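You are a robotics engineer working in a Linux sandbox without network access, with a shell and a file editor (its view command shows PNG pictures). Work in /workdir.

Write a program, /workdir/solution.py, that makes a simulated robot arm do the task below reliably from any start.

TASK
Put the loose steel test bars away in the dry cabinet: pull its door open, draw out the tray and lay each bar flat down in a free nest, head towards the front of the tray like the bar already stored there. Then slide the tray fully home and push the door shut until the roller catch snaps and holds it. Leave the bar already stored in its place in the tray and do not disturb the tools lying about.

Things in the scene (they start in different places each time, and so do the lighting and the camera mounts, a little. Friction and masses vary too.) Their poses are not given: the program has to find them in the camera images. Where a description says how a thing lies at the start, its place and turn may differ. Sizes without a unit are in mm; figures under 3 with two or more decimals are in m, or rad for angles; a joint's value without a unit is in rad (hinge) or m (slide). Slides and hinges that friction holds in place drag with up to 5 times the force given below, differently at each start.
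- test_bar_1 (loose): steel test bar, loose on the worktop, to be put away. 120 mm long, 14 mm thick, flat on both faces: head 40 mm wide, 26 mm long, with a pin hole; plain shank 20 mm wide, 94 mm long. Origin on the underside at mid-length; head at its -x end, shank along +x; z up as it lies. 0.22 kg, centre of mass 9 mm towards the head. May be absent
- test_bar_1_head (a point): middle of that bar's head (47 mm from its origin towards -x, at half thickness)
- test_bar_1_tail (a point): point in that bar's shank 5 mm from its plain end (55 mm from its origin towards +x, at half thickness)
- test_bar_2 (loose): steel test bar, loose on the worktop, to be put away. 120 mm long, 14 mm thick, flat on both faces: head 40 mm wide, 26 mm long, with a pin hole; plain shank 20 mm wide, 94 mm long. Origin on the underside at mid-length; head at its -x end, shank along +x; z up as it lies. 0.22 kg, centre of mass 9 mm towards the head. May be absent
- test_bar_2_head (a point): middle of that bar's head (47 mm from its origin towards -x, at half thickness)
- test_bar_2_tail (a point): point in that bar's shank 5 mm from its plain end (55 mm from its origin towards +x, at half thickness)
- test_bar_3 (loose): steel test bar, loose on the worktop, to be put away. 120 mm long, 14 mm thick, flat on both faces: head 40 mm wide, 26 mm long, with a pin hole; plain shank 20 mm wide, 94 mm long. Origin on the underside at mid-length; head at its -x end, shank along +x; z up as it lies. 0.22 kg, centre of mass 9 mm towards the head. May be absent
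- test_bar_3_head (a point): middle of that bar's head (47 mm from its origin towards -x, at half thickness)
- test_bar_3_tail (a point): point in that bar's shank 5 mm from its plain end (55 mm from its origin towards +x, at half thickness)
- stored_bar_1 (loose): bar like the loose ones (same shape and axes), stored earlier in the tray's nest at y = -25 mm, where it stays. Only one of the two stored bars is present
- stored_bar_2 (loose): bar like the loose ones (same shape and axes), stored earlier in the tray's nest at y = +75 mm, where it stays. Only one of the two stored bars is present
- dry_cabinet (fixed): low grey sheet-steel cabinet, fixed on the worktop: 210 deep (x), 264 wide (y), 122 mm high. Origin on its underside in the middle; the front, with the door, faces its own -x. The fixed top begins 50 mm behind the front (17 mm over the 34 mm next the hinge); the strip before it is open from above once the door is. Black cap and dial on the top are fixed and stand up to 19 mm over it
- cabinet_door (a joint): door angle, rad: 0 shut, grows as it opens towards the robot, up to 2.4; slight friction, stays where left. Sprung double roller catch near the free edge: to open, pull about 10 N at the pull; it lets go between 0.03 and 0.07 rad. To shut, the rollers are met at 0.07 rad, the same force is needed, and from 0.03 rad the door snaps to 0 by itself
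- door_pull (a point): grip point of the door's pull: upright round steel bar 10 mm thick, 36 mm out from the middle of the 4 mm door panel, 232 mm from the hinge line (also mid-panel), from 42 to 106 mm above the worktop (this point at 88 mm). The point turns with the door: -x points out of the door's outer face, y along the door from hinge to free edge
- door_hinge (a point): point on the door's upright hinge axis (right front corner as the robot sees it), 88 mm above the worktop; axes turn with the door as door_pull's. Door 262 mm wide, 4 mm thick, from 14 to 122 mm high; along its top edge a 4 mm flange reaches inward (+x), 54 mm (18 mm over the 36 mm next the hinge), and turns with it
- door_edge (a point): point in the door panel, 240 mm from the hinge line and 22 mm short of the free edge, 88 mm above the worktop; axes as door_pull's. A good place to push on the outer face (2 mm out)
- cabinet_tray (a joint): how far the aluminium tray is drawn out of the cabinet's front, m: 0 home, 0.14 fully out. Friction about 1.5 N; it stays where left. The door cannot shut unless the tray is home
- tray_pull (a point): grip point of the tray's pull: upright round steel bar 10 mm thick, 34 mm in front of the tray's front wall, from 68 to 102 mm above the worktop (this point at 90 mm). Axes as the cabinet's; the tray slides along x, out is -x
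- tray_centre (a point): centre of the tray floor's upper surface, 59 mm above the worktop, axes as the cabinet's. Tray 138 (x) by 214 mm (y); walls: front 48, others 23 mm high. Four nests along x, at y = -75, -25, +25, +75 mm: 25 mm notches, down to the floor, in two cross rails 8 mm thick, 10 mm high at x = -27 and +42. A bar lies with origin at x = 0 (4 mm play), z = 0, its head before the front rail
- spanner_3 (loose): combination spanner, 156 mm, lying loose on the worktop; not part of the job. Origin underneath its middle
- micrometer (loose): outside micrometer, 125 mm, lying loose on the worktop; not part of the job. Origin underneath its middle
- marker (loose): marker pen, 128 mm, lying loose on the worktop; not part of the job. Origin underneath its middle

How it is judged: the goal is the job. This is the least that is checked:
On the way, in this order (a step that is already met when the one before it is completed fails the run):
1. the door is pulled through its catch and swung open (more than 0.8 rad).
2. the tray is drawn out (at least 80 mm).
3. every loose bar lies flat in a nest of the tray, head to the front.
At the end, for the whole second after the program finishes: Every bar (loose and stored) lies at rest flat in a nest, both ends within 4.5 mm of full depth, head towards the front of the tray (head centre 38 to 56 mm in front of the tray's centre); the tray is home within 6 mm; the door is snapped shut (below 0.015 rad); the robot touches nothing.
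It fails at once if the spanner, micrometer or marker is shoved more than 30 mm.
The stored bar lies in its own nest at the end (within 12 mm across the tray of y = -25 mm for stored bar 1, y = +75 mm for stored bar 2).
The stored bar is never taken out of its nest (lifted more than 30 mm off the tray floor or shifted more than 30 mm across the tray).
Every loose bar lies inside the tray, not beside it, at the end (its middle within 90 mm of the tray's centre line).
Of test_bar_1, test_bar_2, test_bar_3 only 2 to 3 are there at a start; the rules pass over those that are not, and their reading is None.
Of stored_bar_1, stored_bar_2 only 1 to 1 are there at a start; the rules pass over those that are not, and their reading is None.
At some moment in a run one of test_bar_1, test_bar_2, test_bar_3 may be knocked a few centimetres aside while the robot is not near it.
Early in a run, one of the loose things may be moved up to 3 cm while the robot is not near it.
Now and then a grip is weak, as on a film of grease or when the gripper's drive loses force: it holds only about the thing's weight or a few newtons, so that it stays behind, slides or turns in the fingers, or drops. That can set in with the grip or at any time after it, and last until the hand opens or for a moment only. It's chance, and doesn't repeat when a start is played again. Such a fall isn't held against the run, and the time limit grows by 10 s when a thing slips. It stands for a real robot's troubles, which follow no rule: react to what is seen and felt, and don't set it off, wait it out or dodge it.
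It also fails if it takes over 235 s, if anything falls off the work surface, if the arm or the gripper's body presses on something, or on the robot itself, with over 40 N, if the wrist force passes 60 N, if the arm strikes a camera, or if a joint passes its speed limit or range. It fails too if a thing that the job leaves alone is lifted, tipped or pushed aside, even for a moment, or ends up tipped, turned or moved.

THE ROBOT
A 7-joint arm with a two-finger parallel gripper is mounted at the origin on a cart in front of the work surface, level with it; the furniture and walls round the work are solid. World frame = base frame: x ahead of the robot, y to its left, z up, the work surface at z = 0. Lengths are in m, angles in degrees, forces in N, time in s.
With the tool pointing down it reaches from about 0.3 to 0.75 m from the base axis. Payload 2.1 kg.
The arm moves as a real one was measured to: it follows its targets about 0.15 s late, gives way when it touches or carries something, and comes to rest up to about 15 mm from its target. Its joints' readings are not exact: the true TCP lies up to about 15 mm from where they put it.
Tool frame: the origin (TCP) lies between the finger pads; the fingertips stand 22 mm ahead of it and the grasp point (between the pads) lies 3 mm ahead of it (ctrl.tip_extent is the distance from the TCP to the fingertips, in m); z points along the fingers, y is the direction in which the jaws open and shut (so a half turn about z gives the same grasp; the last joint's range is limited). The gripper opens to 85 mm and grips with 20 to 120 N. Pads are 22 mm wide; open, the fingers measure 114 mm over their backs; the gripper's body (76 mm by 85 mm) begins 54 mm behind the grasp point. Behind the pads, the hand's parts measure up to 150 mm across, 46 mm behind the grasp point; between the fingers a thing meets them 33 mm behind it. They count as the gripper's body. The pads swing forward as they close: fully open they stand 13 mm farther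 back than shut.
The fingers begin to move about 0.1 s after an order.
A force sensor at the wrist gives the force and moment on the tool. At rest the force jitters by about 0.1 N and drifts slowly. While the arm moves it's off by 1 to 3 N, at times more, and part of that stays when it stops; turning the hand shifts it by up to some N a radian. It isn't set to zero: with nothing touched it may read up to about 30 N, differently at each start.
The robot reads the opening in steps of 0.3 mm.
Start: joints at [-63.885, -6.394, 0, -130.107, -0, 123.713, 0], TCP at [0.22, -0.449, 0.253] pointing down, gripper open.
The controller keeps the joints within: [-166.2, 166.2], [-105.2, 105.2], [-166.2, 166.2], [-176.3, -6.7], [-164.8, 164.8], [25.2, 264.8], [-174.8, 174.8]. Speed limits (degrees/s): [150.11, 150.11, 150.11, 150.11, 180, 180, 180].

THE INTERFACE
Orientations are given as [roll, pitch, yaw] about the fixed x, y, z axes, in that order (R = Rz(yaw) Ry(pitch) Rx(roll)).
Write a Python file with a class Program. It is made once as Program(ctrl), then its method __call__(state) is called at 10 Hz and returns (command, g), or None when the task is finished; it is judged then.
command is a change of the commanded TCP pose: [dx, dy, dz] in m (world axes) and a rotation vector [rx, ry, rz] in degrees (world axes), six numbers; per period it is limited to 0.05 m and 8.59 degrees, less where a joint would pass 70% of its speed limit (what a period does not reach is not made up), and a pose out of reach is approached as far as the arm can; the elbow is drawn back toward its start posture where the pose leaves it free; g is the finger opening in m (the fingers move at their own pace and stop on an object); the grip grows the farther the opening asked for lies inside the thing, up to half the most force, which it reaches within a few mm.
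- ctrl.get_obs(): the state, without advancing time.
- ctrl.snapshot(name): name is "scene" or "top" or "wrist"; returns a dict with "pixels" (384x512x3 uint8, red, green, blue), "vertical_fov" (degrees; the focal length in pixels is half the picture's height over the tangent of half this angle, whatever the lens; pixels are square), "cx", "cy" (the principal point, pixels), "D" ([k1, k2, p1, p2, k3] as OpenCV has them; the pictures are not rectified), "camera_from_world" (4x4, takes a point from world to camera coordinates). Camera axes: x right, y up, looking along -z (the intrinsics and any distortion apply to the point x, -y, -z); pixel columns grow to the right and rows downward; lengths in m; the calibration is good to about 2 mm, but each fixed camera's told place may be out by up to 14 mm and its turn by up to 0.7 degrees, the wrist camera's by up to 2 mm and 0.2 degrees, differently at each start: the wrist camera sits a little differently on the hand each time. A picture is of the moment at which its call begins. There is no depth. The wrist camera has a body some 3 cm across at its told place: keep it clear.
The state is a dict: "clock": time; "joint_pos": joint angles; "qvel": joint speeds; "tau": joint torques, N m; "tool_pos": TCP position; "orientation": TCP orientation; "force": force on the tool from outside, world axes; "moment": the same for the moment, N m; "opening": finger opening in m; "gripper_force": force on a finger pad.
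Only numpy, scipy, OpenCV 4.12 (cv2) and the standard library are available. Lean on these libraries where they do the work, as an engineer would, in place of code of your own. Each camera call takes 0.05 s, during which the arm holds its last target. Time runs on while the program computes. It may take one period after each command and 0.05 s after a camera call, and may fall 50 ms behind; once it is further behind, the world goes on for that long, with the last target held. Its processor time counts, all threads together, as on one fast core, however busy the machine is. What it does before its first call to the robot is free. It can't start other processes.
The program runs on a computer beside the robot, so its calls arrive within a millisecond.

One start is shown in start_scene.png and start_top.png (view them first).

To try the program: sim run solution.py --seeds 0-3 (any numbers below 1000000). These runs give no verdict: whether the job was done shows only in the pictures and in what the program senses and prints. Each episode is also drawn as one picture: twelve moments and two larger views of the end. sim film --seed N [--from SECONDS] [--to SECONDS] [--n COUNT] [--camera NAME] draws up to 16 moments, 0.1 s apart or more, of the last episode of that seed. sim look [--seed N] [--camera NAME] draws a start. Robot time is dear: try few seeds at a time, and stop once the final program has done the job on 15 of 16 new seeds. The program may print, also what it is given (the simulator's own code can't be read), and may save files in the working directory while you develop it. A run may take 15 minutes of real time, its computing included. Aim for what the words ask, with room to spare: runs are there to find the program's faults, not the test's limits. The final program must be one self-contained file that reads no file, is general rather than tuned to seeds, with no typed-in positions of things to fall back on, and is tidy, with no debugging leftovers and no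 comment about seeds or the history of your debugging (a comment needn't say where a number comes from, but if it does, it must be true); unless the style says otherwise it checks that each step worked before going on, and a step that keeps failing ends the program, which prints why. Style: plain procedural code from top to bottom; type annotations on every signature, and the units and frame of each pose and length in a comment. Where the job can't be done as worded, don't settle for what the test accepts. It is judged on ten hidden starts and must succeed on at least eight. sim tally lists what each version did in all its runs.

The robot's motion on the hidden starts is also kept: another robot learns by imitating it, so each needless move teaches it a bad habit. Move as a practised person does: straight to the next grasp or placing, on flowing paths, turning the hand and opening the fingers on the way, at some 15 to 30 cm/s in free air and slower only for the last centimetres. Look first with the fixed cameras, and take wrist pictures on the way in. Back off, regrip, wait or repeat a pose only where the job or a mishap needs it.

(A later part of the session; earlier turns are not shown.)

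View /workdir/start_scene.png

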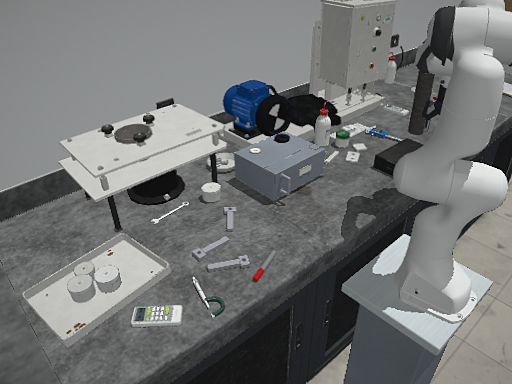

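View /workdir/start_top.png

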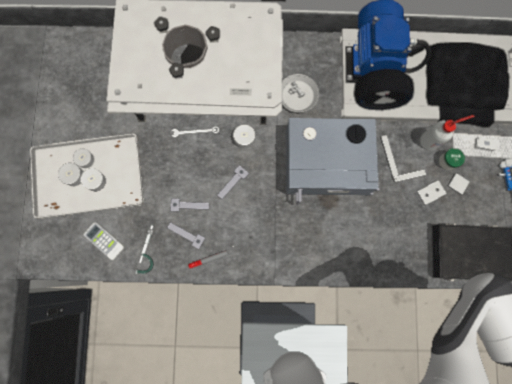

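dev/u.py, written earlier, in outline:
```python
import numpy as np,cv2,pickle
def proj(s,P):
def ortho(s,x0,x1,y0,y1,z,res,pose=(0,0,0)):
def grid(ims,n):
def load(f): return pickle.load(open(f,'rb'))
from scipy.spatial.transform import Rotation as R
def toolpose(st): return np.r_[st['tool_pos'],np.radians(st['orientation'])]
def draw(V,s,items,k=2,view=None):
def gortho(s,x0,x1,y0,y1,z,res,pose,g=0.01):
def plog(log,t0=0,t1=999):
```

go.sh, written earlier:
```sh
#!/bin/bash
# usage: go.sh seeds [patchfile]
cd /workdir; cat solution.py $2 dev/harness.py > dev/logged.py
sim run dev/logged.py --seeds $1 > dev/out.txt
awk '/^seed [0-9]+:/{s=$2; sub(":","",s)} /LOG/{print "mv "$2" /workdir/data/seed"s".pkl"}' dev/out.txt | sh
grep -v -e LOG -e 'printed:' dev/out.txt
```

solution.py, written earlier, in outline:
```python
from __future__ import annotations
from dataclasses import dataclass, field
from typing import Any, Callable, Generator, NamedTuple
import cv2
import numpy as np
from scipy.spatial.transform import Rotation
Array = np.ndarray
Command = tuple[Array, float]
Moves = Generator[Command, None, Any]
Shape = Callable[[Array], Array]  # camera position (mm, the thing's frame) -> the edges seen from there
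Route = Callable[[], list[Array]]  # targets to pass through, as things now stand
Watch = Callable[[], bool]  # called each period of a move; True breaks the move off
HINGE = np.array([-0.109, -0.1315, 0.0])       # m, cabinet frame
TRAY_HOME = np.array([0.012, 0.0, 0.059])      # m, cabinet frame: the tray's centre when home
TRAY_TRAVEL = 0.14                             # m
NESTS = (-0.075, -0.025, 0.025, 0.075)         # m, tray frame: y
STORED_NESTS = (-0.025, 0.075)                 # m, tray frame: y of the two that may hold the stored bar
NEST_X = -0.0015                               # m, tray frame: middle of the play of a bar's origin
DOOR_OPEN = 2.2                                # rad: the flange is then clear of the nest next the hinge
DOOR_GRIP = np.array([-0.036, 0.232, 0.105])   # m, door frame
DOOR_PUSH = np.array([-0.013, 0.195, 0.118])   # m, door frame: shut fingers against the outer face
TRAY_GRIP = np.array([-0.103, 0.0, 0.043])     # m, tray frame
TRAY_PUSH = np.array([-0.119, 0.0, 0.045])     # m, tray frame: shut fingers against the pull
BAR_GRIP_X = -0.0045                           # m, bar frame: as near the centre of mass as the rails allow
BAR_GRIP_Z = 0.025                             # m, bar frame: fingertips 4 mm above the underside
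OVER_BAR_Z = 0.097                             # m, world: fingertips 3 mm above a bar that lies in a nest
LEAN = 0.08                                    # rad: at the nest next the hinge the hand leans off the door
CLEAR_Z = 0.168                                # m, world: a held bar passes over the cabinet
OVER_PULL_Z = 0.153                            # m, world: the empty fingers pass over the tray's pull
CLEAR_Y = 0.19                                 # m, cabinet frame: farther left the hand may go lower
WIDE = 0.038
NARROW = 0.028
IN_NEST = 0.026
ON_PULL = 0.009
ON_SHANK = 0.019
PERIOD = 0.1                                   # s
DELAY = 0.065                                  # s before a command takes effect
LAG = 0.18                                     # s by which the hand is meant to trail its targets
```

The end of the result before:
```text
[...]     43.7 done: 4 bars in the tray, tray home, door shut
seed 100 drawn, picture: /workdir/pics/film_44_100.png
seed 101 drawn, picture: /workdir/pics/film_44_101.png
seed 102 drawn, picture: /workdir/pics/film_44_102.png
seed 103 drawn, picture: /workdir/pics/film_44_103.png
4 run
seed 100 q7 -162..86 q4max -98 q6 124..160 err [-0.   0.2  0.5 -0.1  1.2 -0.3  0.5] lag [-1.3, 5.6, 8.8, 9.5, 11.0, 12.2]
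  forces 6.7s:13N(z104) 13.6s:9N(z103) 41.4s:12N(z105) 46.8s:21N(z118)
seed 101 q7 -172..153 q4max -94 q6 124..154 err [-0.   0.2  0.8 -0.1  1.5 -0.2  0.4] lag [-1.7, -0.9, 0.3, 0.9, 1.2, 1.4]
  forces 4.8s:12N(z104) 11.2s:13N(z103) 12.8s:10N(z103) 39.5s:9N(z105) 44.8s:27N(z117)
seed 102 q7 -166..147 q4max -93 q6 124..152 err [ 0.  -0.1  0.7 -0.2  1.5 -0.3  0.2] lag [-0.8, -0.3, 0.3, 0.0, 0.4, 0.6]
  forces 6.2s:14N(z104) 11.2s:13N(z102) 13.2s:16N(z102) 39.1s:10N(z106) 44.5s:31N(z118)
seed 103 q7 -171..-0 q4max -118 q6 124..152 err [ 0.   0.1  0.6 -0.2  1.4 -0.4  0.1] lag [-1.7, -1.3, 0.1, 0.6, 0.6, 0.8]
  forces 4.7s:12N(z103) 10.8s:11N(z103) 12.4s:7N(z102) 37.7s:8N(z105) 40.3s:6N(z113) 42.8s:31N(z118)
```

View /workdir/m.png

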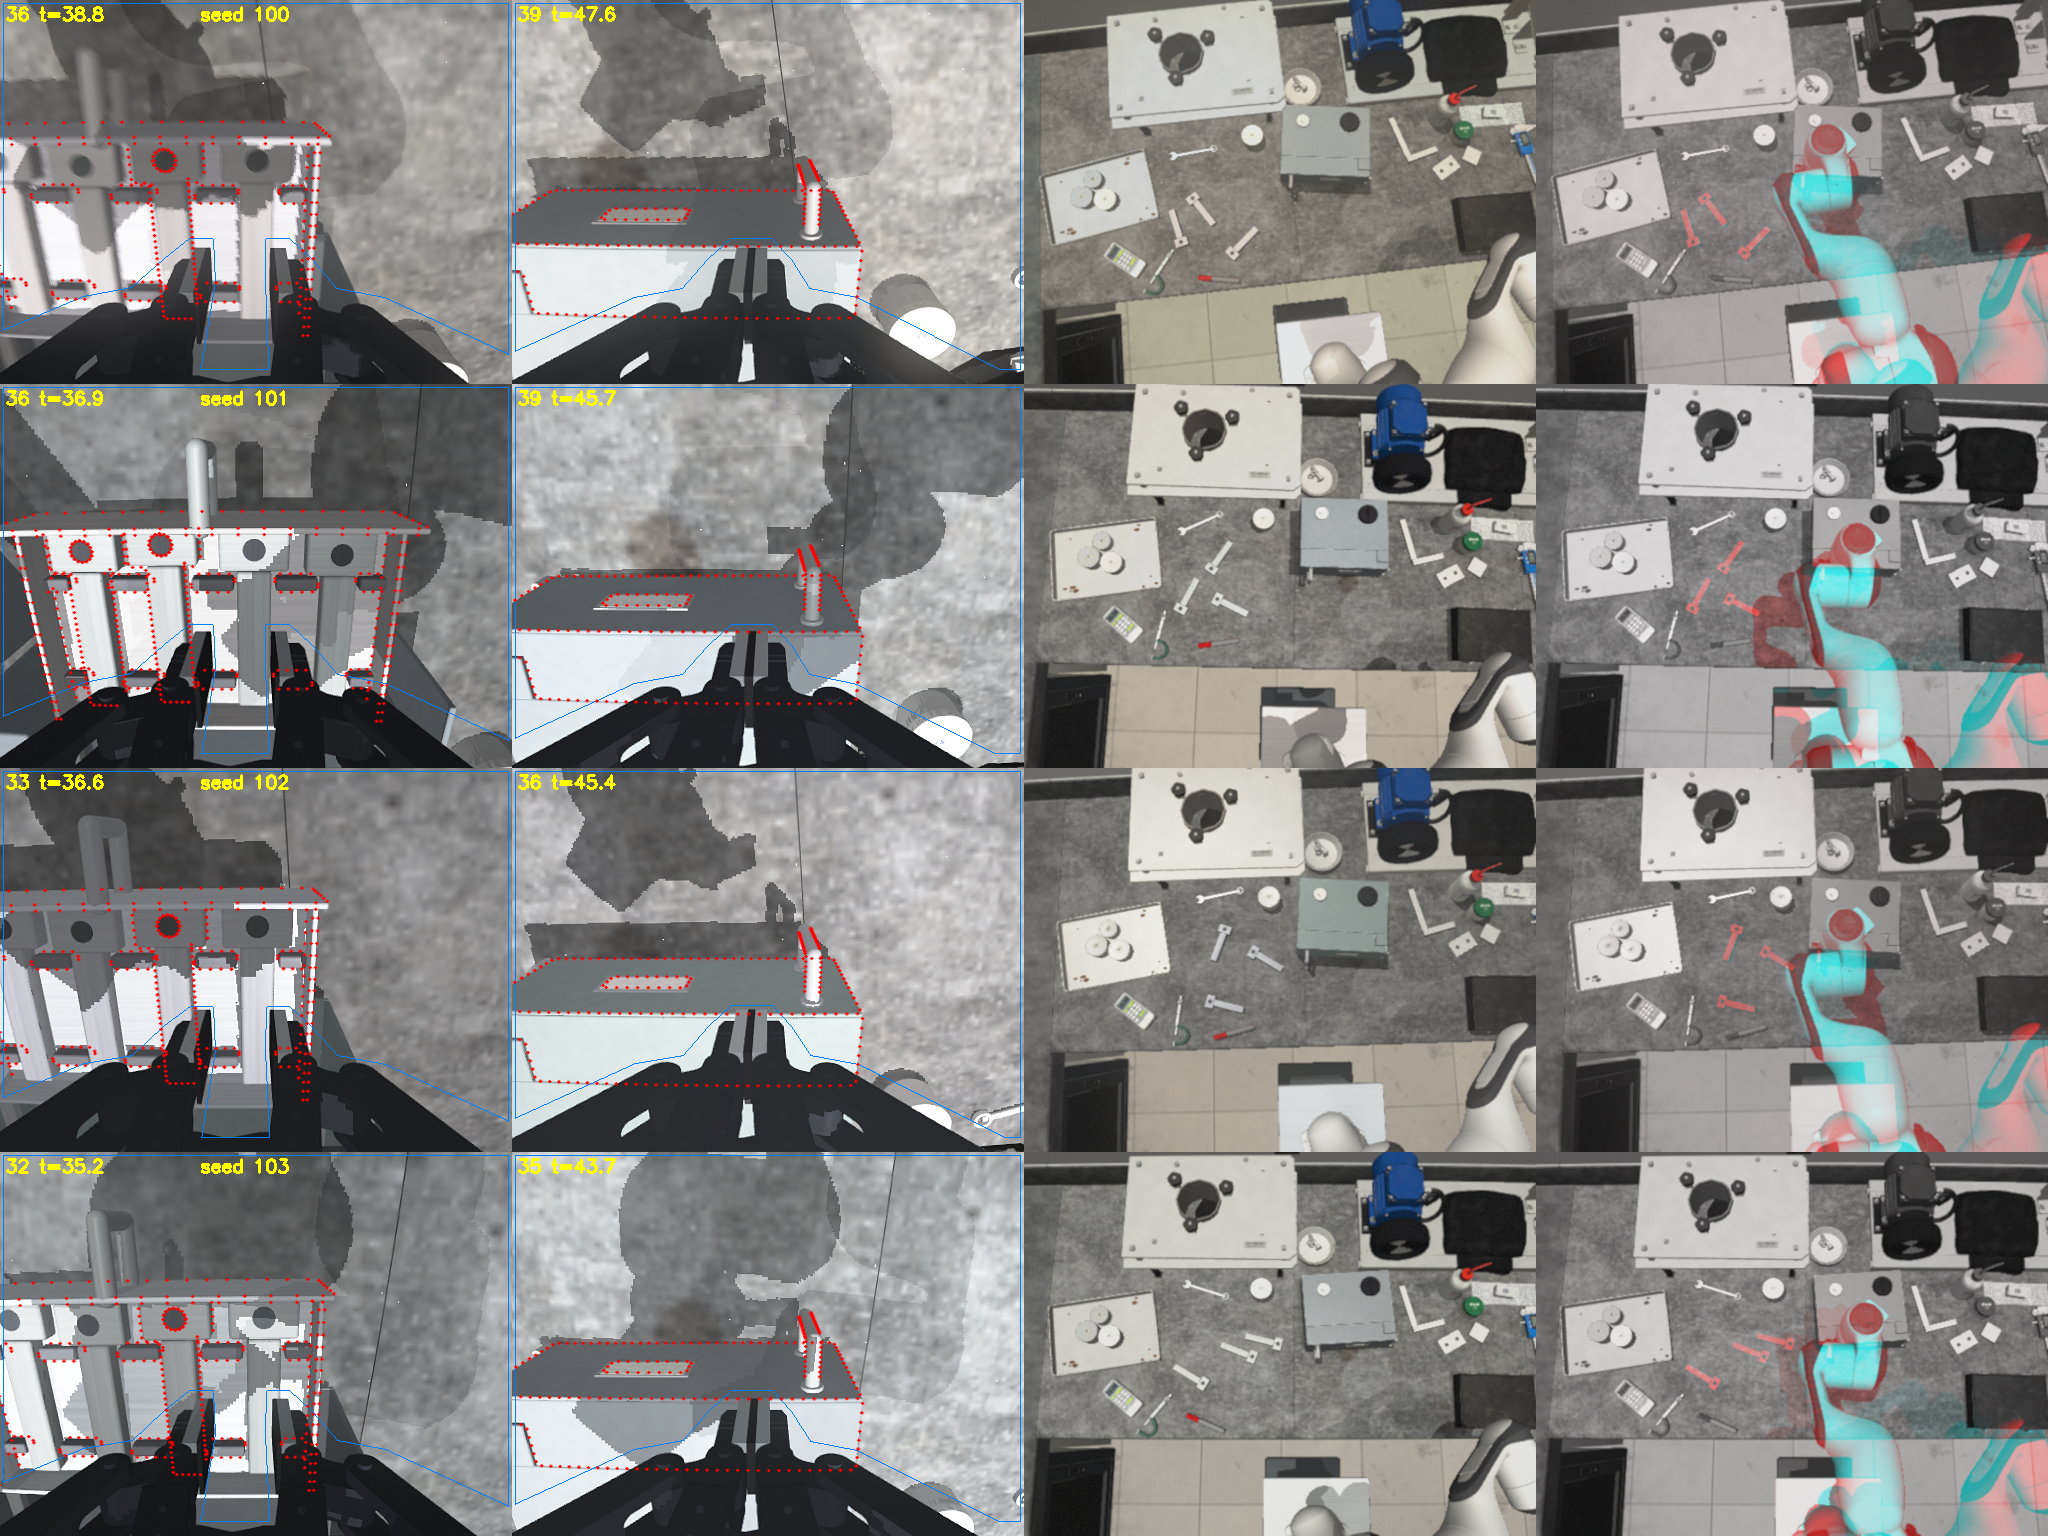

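```bash
cd /workdir/dev && python3 show.py 100 f 0 7; python3 show.py 100 l 0 7.2 2 | cut -c1-130; python3 show.py 102 l 3 6.6 2 | cut -c1-130
```

```text
1 0.1 lid         663.8  -68.1   -0.0    0.0    0.0   -8.4 | d   3.8   1.9  -0.0 q 0.77 s 1.00 35ms
2 2.3 door        550.0 -169.9   -0.6   -0.6   -1.0   -7.8 | d  13.3  12.3  -0.6 q 0.59 s 0.84 163ms
3 3.0 door        543.2 -174.1    0.8   -0.3   -0.2   -8.4 | d   1.9  -3.9   1.0 q 0.51 s 0.89 39ms
4 3.3 door        545.5 -168.0   -2.7   -0.1   -0.3   -8.5 | d   1.8  -2.0  -2.5 q 0.46 s 0.67 39ms
errors [-0.    0.19  0.48 -0.11  1.18 -0.31  0.52] [-0.     -0.0002  0.0002  0.0006  0.0006  0.0001  0.0125]
 0.00  224 -444  251  -63 |e   0.0   0.0   0.0   0.0   0.0  -0.0 |F   0.0   0.0   0.0 |g 85.4 0 q7 0
 0.62  245 -418  251  -60 |e  -0.3  -0.6  -0.2  -0.0   0.0  -0.1 |F  -0.7  -0.5   0.5 |g 73.2 0 q7 0
 0.82  278 -376  251  -54 |e  -1.1  -4.4  -2.8  -0.1   0.4  -0.2 |F  -0.9  -1.0  -0.4 |g 44.1 0 q7 -0
 1.02  312 -334  251  -48 |e   0.3  -4.7  -2.3  -0.2   0.4  -0.1 |F   0.2   0.8  -0.3 |g 38.0 0 q7 -0
 1.22  346 -291  251  -42 |e   0.3  -1.1   0.3  -0.2   0.1   0.1 |F   0.3   0.8   0.4 |g 38.0 0 q7 -0
 1.42  380 -249  250  -37 |e  -1.5  -0.5   0.7  -0.2   0.1   0.1 |F  -0.4   0.2  -0.6 |g 38.0 0 q7 -0
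 1.62  413 -207  250  -31 |e  -2.1  -0.3   0.1  -0.1   0.2   0.4 |F  -0.1  -0.0   0.8 |g 38.0 0 q7 -0
 1.82  447 -165  250  -25 |e  -5.6   0.6   0.6  -0.2   0.1   0.6 |F  -1.1  -0.2   0.1 |g 38.0 0 q7 -0
 2.02  481 -123  250  -19 |e  -4.1  -1.0   2.7  -0.1  -0.2   0.4 |F   1.4  -0.6   1.3 |g 38.0 0 q7 1
 2.22  514  -81  250  -14 |e  -2.2  -0.2   1.2   0.5  -0.1   0.2 |F  -0.1  -0.0   0.6 |g 38.0 0 q7 1
 2.57  538  -36  242  -10 |e  -1.1  -5.7  -2.0   0.3  -0.2  -0.1 |F   0.7   1.2  -0.4 |g 38.0 0 q7 3
 2.77  546    6  219   -8 |e  -2.4 -11.0   0.1   0.0  -0.2  -0.1 |F  -0.0  -1.3   0.9 |g 38.0 0 q7 4
 2.97  544   44  190   -9 |e  -2.3   0.9   1.3  -0.4  -0.2   0.1 |F   0.3   1.9   0.5 |g 38.0 0 q7 9
 3.22  543   65  162   -9 |e   0.4  -0.8  -0.0  -0.4  -0.1   0.2 |F   1.8  -0.6   1.2 |g 38.0 0 q7 13
 3.47  543   70  135   -9 |e  -0.6   0.9   3.5  -0.1  -0.0   0.4 |F   1.0   1.6  -0.4 |g 38.0 0 q7 18
 3.67  543   70  114   -9 |e   0.2   0.2   2.9  -0.0  -0.1   0.3 |F   0.5   0.3   1.6 |g 38.0 0 q7 19
 3.87  543   70  106   -9 |e   0.1  -0.9   0.1   0.2   0.0   0.1 |F   0.5   1.3   0.1 |g 38.0 0 q7 20
 4.07  543   70  105   -9 |e   0.6   0.6  -2.4   0.3   0.2   0.1 |F   0.7   0.8  -0.2 |g 38.0 0 q7 20
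 4.27  543   70  105   -9 |e   0.3   0.9  -1.1   0.1   0.2   0.2 |F   0.4   0.4  -0.1 |g 24.7 0 q7 20
 4.47  541   70  105   -8 |e   0.1  -3.4  -1.0  -0.2   0.2  -0.1 |F  -1.4  -1.4   3.9 |g 8.5 62 q7 20
 4.67  533   69  105   -6 |e   0.4  -3.4  -1.0  -0.5   0.2  -0.0 |F   2.1  -1.7   0.2 |g 8.5 62 q7 20
 4.87  513   65  105   -1 |e   6.0  -2.6  -1.1   0.0  -0.3  -0.2 |F   8.0  -1.0  -1.1 |g 8.5 62 q7 18
 5.07  478   55  105    8 |e  16.7   0.1  -1.5   0.8  -1.3  -0.8 |F   9.8   0.7   1.4 |g 8.5 65 q7 14
 5.27  436   38  105   19 |e   4.8   3.2  -1.5   0.4   0.1  -0.3 |F   0.2  -1.3  -0.8 |g 8.5 62 q7 5
 5.47  397   14  105   30 |e   3.1   5.3  -1.6   0.5   0.1  -0.1 |F   0.3   2.7   0.5 |g 8.5 62 q7 -8
 5.67  364  -16  105   41 |e   1.3   5.3  -1.7   0.5   0.3  -0.1 |F  -1.6   5.7   0.2 |g 8.5 62 q7 -24
 5.87  337  -52  105   52 |e  -1.0   2.8  -1.8   0.5   0.5  -0.1 |F  -1.0   6.0   0.2 |g 8.5 62 q7 -39
 6.07  318  -93  105   64 |e  -0.2   2.1  -2.0   0.6  -0.1  -0.3 |F   0.8   2.8  -2.2 |g 8.5 61 q7 -56
 6.27  309 -138  105   75 |e   0.1   0.6  -2.0   0.4   0.1  -0.3 |F   4.5   1.3  -6.3 |g 8.5 61 q7 -71
 6.47  308 -183  105   86 |e   0.4   1.7  -2.1   0.3   0.0  -0.4 |F   7.5   1.1  -9.8 |g 8.5 60 q7 -87
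 6.67  316 -228  105   97 |e  -0.3   4.4  -2.1   0.1  -0.2  -0.7 |F   3.7   1.8  -4.2 |g 8.5 61 q7 -103
 6.87  333 -270  105  109 |e  -1.9   4.0  -2.0   0.1   0.1  -0.7 |F  -0.2   3.3  -0.7 |g 8.5 62 q7 -120
 7.07  346 -296  105  116 |e  -3.6   4.8  -1.8   0.4  -0.2  -0.8 |F  -1.0   0.1  -3.1 |g 8.5 62 q7 -138
 3.20  512   62  147   -5 |e  -0.5  -2.8   2.8  -0.4  -0.0   0.2 |F   0.1   0.8   0.1 |g 38.0 0 q7 11
 3.40  512   62  123   -5 |e   0.6  -0.5   2.2  -0.2  -0.1   0.3 |F   0.1   1.2   0.4 |g 38.0 0 q7 13
 3.60  512   62  110   -5 |e   0.2  -0.4   1.6   0.0  -0.0   0.2 |F   0.2   0.3  -0.1 |g 38.0 0 q7 14
 3.80  512   62  105   -5 |e   0.9  -0.7  -1.1   0.3   0.1   0.1 |F   0.7   0.3  -0.2 |g 38.0 0 q7 15
 4.00  512   62  105   -5 |e   1.0   0.9  -1.9   0.3   0.2   0.2 |F   0.3  -0.2  -0.3 |g 38.0 0 q7 15
 4.20  512   62  105   -5 |e   0.8  -0.4  -1.2   0.0   0.2   0.2 |F  -4.0 -11.2   2.8 |g 9.8 8 q7 15
 4.40  507   62  105   -3 |e   0.6  -0.7  -1.2  -0.1   0.2   0.1 |F  -0.5  -0.8   2.5 |g 8.5 64 q7 15
 4.60  493   59  105   -0 |e   2.9  -0.4  -1.2  -0.0   0.1  -0.0 |F   2.7  -0.5  -0.3 |g 8.5 63 q7 14
 4.80  466   52  105    7 |e  12.0   0.9  -1.5   0.6  -1.0  -0.4 |F  13.6   0.3  -5.2 |g 8.5 64 q7 11
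 5.00  426   37  105   17 |e  15.1   3.3  -1.5   0.8  -1.0  -0.7 |F   3.8   0.8   1.4 |g 8.5 65 q7 5
 5.20  387   13  105   29 |e   4.3   3.0  -1.6   0.3   0.0  -0.2 |F   1.3   1.6  -0.2 |g 8.5 64 q7 -7
 5.40  354  -17  105   40 |e   3.4   3.1  -1.7   0.3   0.2  -0.3 |F   0.5   6.2   0.1 |g 8.5 64 q7 -22
 5.60  327  -54  105   51 |e   1.3   1.6  -1.7   0.3   0.3  -0.3 |F  -1.5   1.7  -1.5 |g 8.5 63 q7 -38
 5.80  308  -95  105   62 |e   1.5   1.6  -1.7   0.5  -0.1  -0.4 |F   1.1   3.8  -3.0 |g 8.5 63 q7 -54
 6.00  297 -140  105   73 |e   1.1   1.1  -1.7   0.2   0.0  -0.4 |F   2.0   0.6  -4.9 |g 8.5 63 q7 -69
 6.20  296 -185  105   85 |e   0.9   2.6  -1.7   0.0  -0.2  -0.5 |F   7.6  -1.2 -10.8 |g 8.5 62 q7 -85
 6.40  303 -230  105   96 |e  -0.0   5.5  -1.7  -0.1  -0.3  -0.8 |F  -1.5   1.9  -2.1 |g 8.5 64 q7 -102
 6.60  319 -273  105  107 |e  -1.8   4.8  -1.6  -0.1  -0.0  -0.7 |F   0.3   0.3  -0.7 |g 8.5 64 q7 -119
```

```bash
cd /workdir/dev && ./go.sh 104-107 dev/pb.py && python3 rep.py 104 105 106 107 | grep -e seed -e forces
```

View /workdir/m.png

```text
seed 104: ran (56.08 s, 3.32 s of it while the program computed)
  peaks (forces smoothed over 0.04 s; joint_speed as a share of its limit): {'wrist_N': 18.22, 'joint_speed': 0.57}
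    20.9 a bar went astray
    25.6 a bar went astray
    29.5 a bar went astray
    33.4 a bar went astray
    37.3 a bar went astray
    41.3 a bar went astray
    45.2 a bar went astray
    49.3 a bar went astray
    53.2 a bar went astray
    54.3 stopped: 3 of the bars cannot be put away
seed 105: ran (38.13 s, 0.33 s of it while the program computed)
  peaks (forces smoothed over 0.04 s; joint_speed as a share of its limit): {'wrist_N': 25.63, 'joint_speed': 0.59}
    36.7 done: 3 bars in the tray, tray home, door shut
seed 106: ran (47.37 s, 0.27 s of it while the program computed)
  peaks (forces smoothed over 0.04 s; joint_speed as a share of its limit): {'wrist_N': 22.09, 'joint_speed': 0.58}
    46.0 done: 4 bars in the tray, tray home, door shut
seed 107: ran (50.92 s, 0.27 s of it while the program computed)
  peaks (forces smoothed over 0.04 s; joint_speed as a share of its limit): {'wrist_N': 25.47, 'joint_speed': 0.59}
    33.3 a bar went astray
    49.5 done: 4 bars in the tray, tray home, door shut
seed 104 drawn, picture: /workdir/pics/film_48_104.png
seed 105 drawn, picture: /workdir/pics/film_48_105.png
seed 106 drawn, picture: /workdir/pics/film_48_106.png
seed 107 drawn, picture: /workdir/pics/film_48_107.png
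4 run
seed 104 q7 -159..84 q4max -113 q6 123..157 err [ 0.   0.2  0.6 -0.2  1.5 -0.2  0.2] lag [-1.5, -0.9, -0.2, -0.5, -0.8, -1.1, -1.2]
  forces 4.9s:17N(z104) 6.3s:11N(z103) 11.3s:7N(z102) 13.2s:8N(z102) 17.4s:18N(z69) 20.7s:12N(z59)
seed 105 q7 -163..52 q4max -120 q6 124..156 err [-0.   0.2  0.5 -0.   1.6 -0.5  0.4] lag [3.3, 4.1, 5.7, 6.3, 5.9]
  forces 6.5s:13N(z104) 13.4s:8N(z100) 30.5s:13N(z105) 35.9s:31N(z118)
seed 106 q7 -171..55 q4max -103 q6 124..154 err [-0.   0.2  0.4 -0.1  1.5 -0.3  0.3] lag [-0.8, 0.6, 0.9, 1.1, 1.0, 1.3]
  forces 4.8s:13N(z103) 11.0s:13N(z102) 12.9s:8N(z102) 39.9s:10N(z105) 45.1s:18N(z117)
seed 107 q7 -172..122 q4max -94 q6 123..154 err [-0.  -0.   0.5 -0.3  1.5 -0.1  0.4] lag [-0.9, -0.3, 0.2, 0.3, 0.8, 0.9, 0.9]
  forces 5.0s:12N(z103) 6.0s:7N(z103) 11.1s:12N(z102) 12.8s:6N(z102) 24.6s:13N(z25) 36.2s:16N(z25) 43.3s:6N(z106) 48.6s:20N(z118)
```

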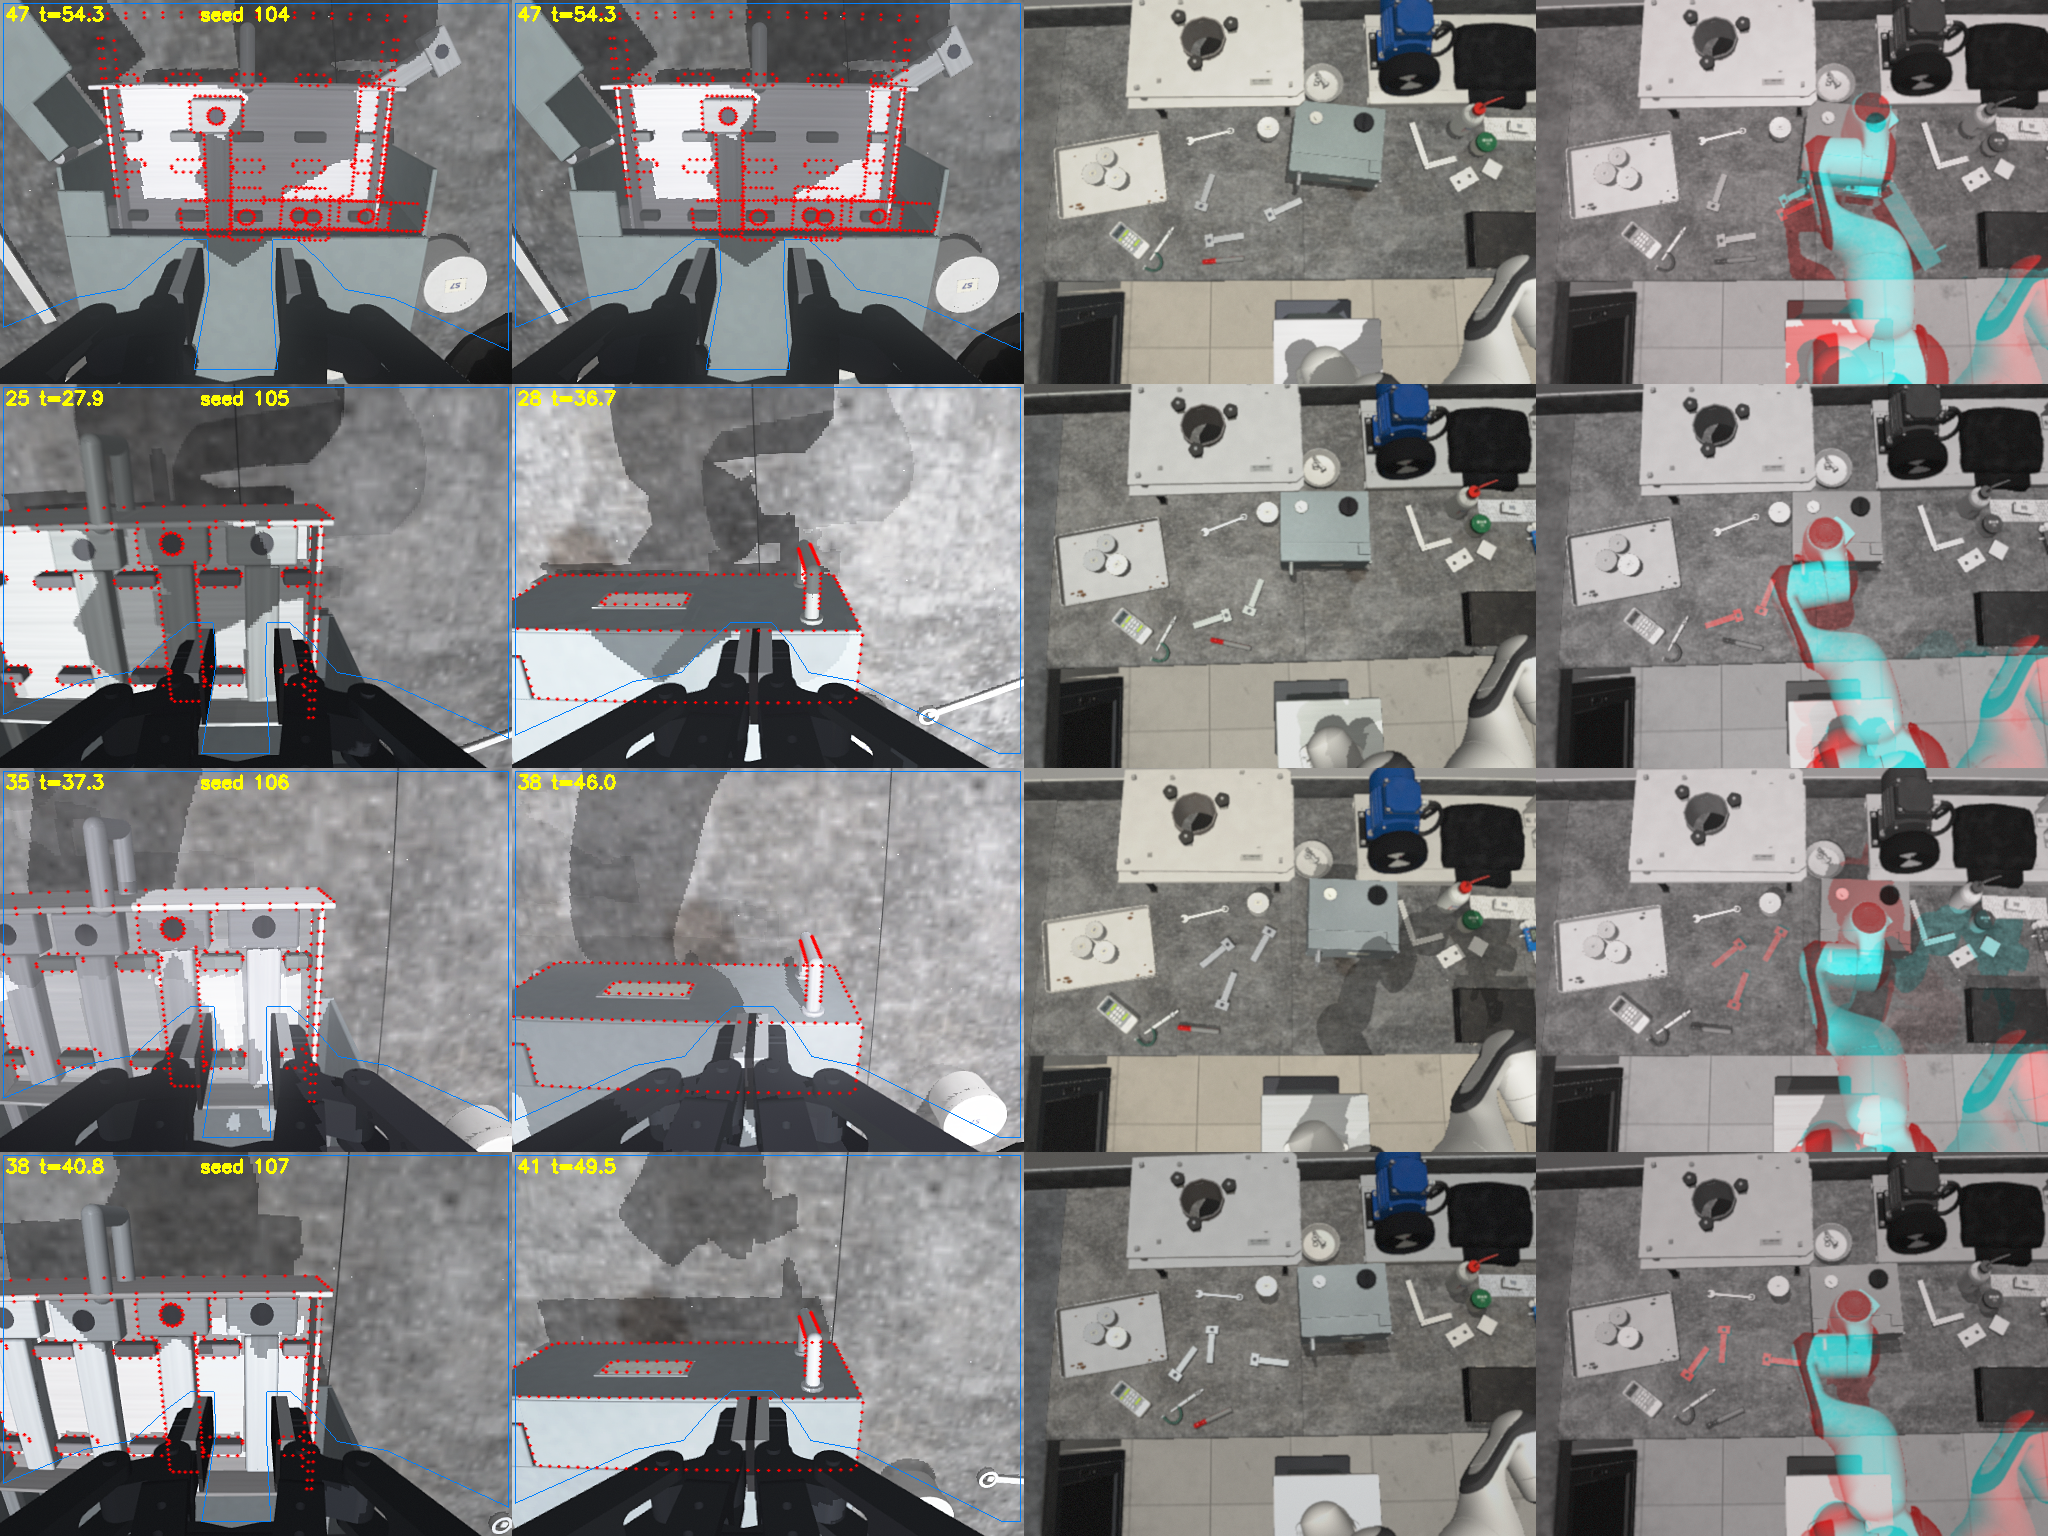

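```bash
cd /workdir/dev && cp ../data/seed104.pkl ../data/crowd104.pkl && python3 show.py 104 f 0 17 | cut -c1-110; python3 show.py 104 l 16.6 17.8; python3 show.py 107 l 32.4 33.4; cat > t34.py <<'E'
import sys;sys.path.insert(0,'/workdir')
from u import *
from solution import *
np.set_printoptions(precision=3,suppress=True)
HAND=polygon([(-38,-43),(-20,-43),(-20,-69),(20,-69),(20,-43),(38,-43),(38,43),(20,43),(20,69),(-20,69),(-20,43),(-38,43)],5) if 0 else None
H=np.vstack([polygon([(sx*a,sy*b,0) for sx,sy in ((-1,-1),(1,-1),(1,1),(-1,1))],5)[:,:3] for a,b in ((38,43),(20,69))])
def clr(c,bar,gx,out):
    p=localise(c,np.vstack([locate(moved(bar,vec(gx,0,0)),H),locate(bar,BAR_TOP[:,:3])]));x,y=p[:,0],p[:,1]
    return min(np.maximum(-.105-x,y-.132).min(),np.maximum(.012-out-.069-x,y-.108).min())
R=[]
def add(v,n):
    c=find_cabinet(v);b=Bench(c,c,None)
    for l in loose_bars(v,b): R.append([clr(c,l.pose,l.grip_x,.14),clr(c,l.pose,l.grip_x,0),*localise(c,l.pose[:3])[:2],np.degrees(wrap(l.pose[5]-c[5])),n])
for s in [*range(20,29),*range(100,108)]: add(make_view(stream(f'/workdir/data/seed{s}.pkl','s')[0][1]),s)
for s in range(16): add(make_view(load(f'/workdir/data/start{s}.pkl')['top']),s)
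R=np.array(R);print(len(R));print(R[np.argsort(R[:,0])][:8])
sn=stream('/workdir/data/crowd104.pkl','s')[0];T=[x for x in sn if x['name']=='top']
cv2.imwrite('/workdir/m.png',grid([cv2.resize(x['pixels'][120:300,130:370,::-1],None,fx=4,fy=4,interpolation=cv2.INTER_CUBIC) for x in T[:2]],2))
E
python3 t34.py
```

View /workdir/m.png

```text
1 0.1 lid         654.3  -28.8   -0.0    0.0    0.0   -7.3 | d   4.3   1.2  -0.0 q 0.71 s 1.00 35ms
2 2.3 door        549.8 -166.7    4.1   -1.0   -1.1   -6.7 | d  20.4 -21.4   4.1 q 0.63 s 0.77 109ms
3 2.7 door        541.7 -160.0   -0.3   -0.3    0.0   -7.2 | d   1.0  -2.3  -0.2 q 0.65 s 0.90 37ms
4 3.1 door        543.2 -156.0    0.3   -0.1   -0.2   -7.2 | d   1.0  -1.2   0.4 q 0.65 s 0.75 47ms
5 9.8 tray_front  679.0  -37.7   58.2   -0.1    0.2   -7.4 | d  -0.3   0.1  -0.8 q 0.57 s 0.73 23ms
6 10.3 tray_front  679.6  -37.5   58.4   -0.1    0.1   -7.3 | d   0.5  -0.3  -0.5 q 0.57 s 0.89 35ms
7 10.6 tray_front  680.3  -37.0   58.9   -0.1    0.1   -7.3 | d   0.7   0.1  -0.0 q 0.57 s 0.67 30ms
9 14.3 bar         482.1  125.9   -1.7   -0.1   -0.0  294.3 | d  -0.9   3.4  -1.7 q 0.58 s 1.00 38ms
10 15.0 bar         481.7  124.1   -1.3   -0.0   -0.0  294.2 | d  -0.3  -1.3  -1.3 q 0.76 s 1.00 43ms
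11 15.4 bar         482.4  124.6   -1.1   -0.0   -0.0  294.4 | d   0.6  -0.7  -1.0 q 0.71 s 1.00 27ms
12 15.7 bar         482.7  125.1   -0.5   -0.0   -0.1  294.4 | d   0.5  -0.3  -0.5 q 0.75 s 1.00 20ms
errors [ 0.01  0.18  0.56 -0.23  1.46 -0.16  0.19] [-0.0003  0.0005  0.0007  0.0006  0.0003  0.     -0.0012]
16.68  480  130   52  -66 |e  -0.6   0.6  -1.1  -0.2   0.2  -0.1 |F  -0.2   0.1  -1.7 |g 18.3 62 q7 84
16.78  480  130   73  -66 |e   0.0   0.6  -4.9  -0.1   0.2  -0.2 |F   0.0   0.2  -2.4 |g 18.3 62 q7 84
16.88  480  130   96  -66 |e   1.0   0.3  -8.2  -0.1   0.3  -0.3 |F   0.3  -0.2  -3.4 |g 18.3 62 q7 84
16.98  480  130  121  -66 |e   2.4  -0.5  -9.3  -0.1   0.3  -0.3 |F   1.9  -0.5  -2.6 |g 18.3 62 q7 83
17.08  482  125  143  -64 |e   3.5  -1.0  -9.1  -0.1   0.2  -0.3 |F   3.6   1.2 -19.0 |g 18.0 60 q7 82
17.23  484  113  158  -61 |e  -4.6   2.4 -21.6  -1.2   0.7  -0.1 |F  -1.5   4.4 -15.8 |g 18.0 59 q7 81
17.33  488   95  166  -56 |e  -7.9   6.9 -19.3  -1.3   0.9   0.4 |F  -2.1   6.6 -12.4 |g 18.0 59 q7 80
17.43  494   70  168  -50 |e  -6.9  11.0 -18.6  -0.8   0.8   0.8 |F  -3.4   8.0  -4.1 |g 18.0 60 q7 78
17.53  500   44  168  -43 |e  -3.5  13.7  -7.6   0.0   0.2   1.1 |F  -1.0   4.3  -1.6 |g 18.0 60 q7 73
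17.63  506   17  168  -36 |e   0.2   8.7   1.8   1.0  -0.5   0.8 |F  -3.2   2.3  -0.2 |g 18.0 60 q7 65
17.73  512   -9  168  -29 |e   1.1   2.3   4.7   1.3  -0.9   0.1 |F  -0.1   0.6  -1.9 |g 18.0 60 q7 56
32.47  496  438   25  -36 |e  -0.4  -0.2  -0.4  -0.1   0.1   0.0 |F   0.7   0.2  -0.3 |g 38.0 0 q7 79
32.57  496  438   25  -36 |e  -0.8  -0.3  -1.2  -0.2   0.1   0.0 |F   0.4   0.5   0.1 |g 38.0 0 q7 79
32.67  496  438   25  -36 |e  -0.4   0.3  -0.3  -0.1   0.0   0.1 |F   1.0   1.6   0.9 |g 24.7 1 q7 79
32.77  496  438   29  -36 |e   0.3   0.8   0.5  -0.0   0.0   0.1 |F   0.8   0.9  -1.6 |g 18.3 63 q7 79
32.87  496  438   38  -36 |e   0.2   0.6   0.2  -0.1  -0.0   0.0 |F   0.3   0.6   0.6 |g 18.3 63 q7 79
32.97  496  436   51  -36 |e   0.2   0.6  -0.7  -0.1  -0.0   0.1 |F   0.3   0.4  -1.5 |g 19.7 17 q7 79
33.07  497  429   66  -35 |e   0.6   0.8  -4.7   0.0  -0.0   0.0 |F   0.6   0.3  -2.2 |g 19.7 13 q7 79
33.17  498  414   78  -34 |e   1.1   1.5  -8.1   0.1   0.0  -0.1 |F   0.2   0.5  -1.9 |g 19.7 10 q7 79
33.27  500  400   91  -32 |e   2.3   3.3  -7.9   0.1  -0.1  -0.0 |F   1.6   1.1  -0.1 |g 11.9 0 q7 78
33.37  501  387  105  -31 |e   3.6   6.5  -5.0   0.4  -0.4   0.2 |F   0.1   1.3   0.8 |g 0.0 0 q7 77
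81
[[  -0.025    0.033   -0.204    0.133  -57.974  104.   ]
 [  -0.       0.036   -0.198    0.174 -150.656    1.   ]
 [   0.019    0.081   -0.235    0.195   29.906   11.   ]
 [   0.035    0.051   -0.2      0.212  -20.653  105.   ]
 [   0.036    0.058   -0.208    0.204  -86.621    0.   ]
 [   0.043    0.043   -0.129    0.227 -117.985  102.   ]
 [   0.052    0.066   -0.221    0.222  111.833   24.   ]
 [   0.052    0.052   -0.159    0.23   -99.399  107.   ]]
```

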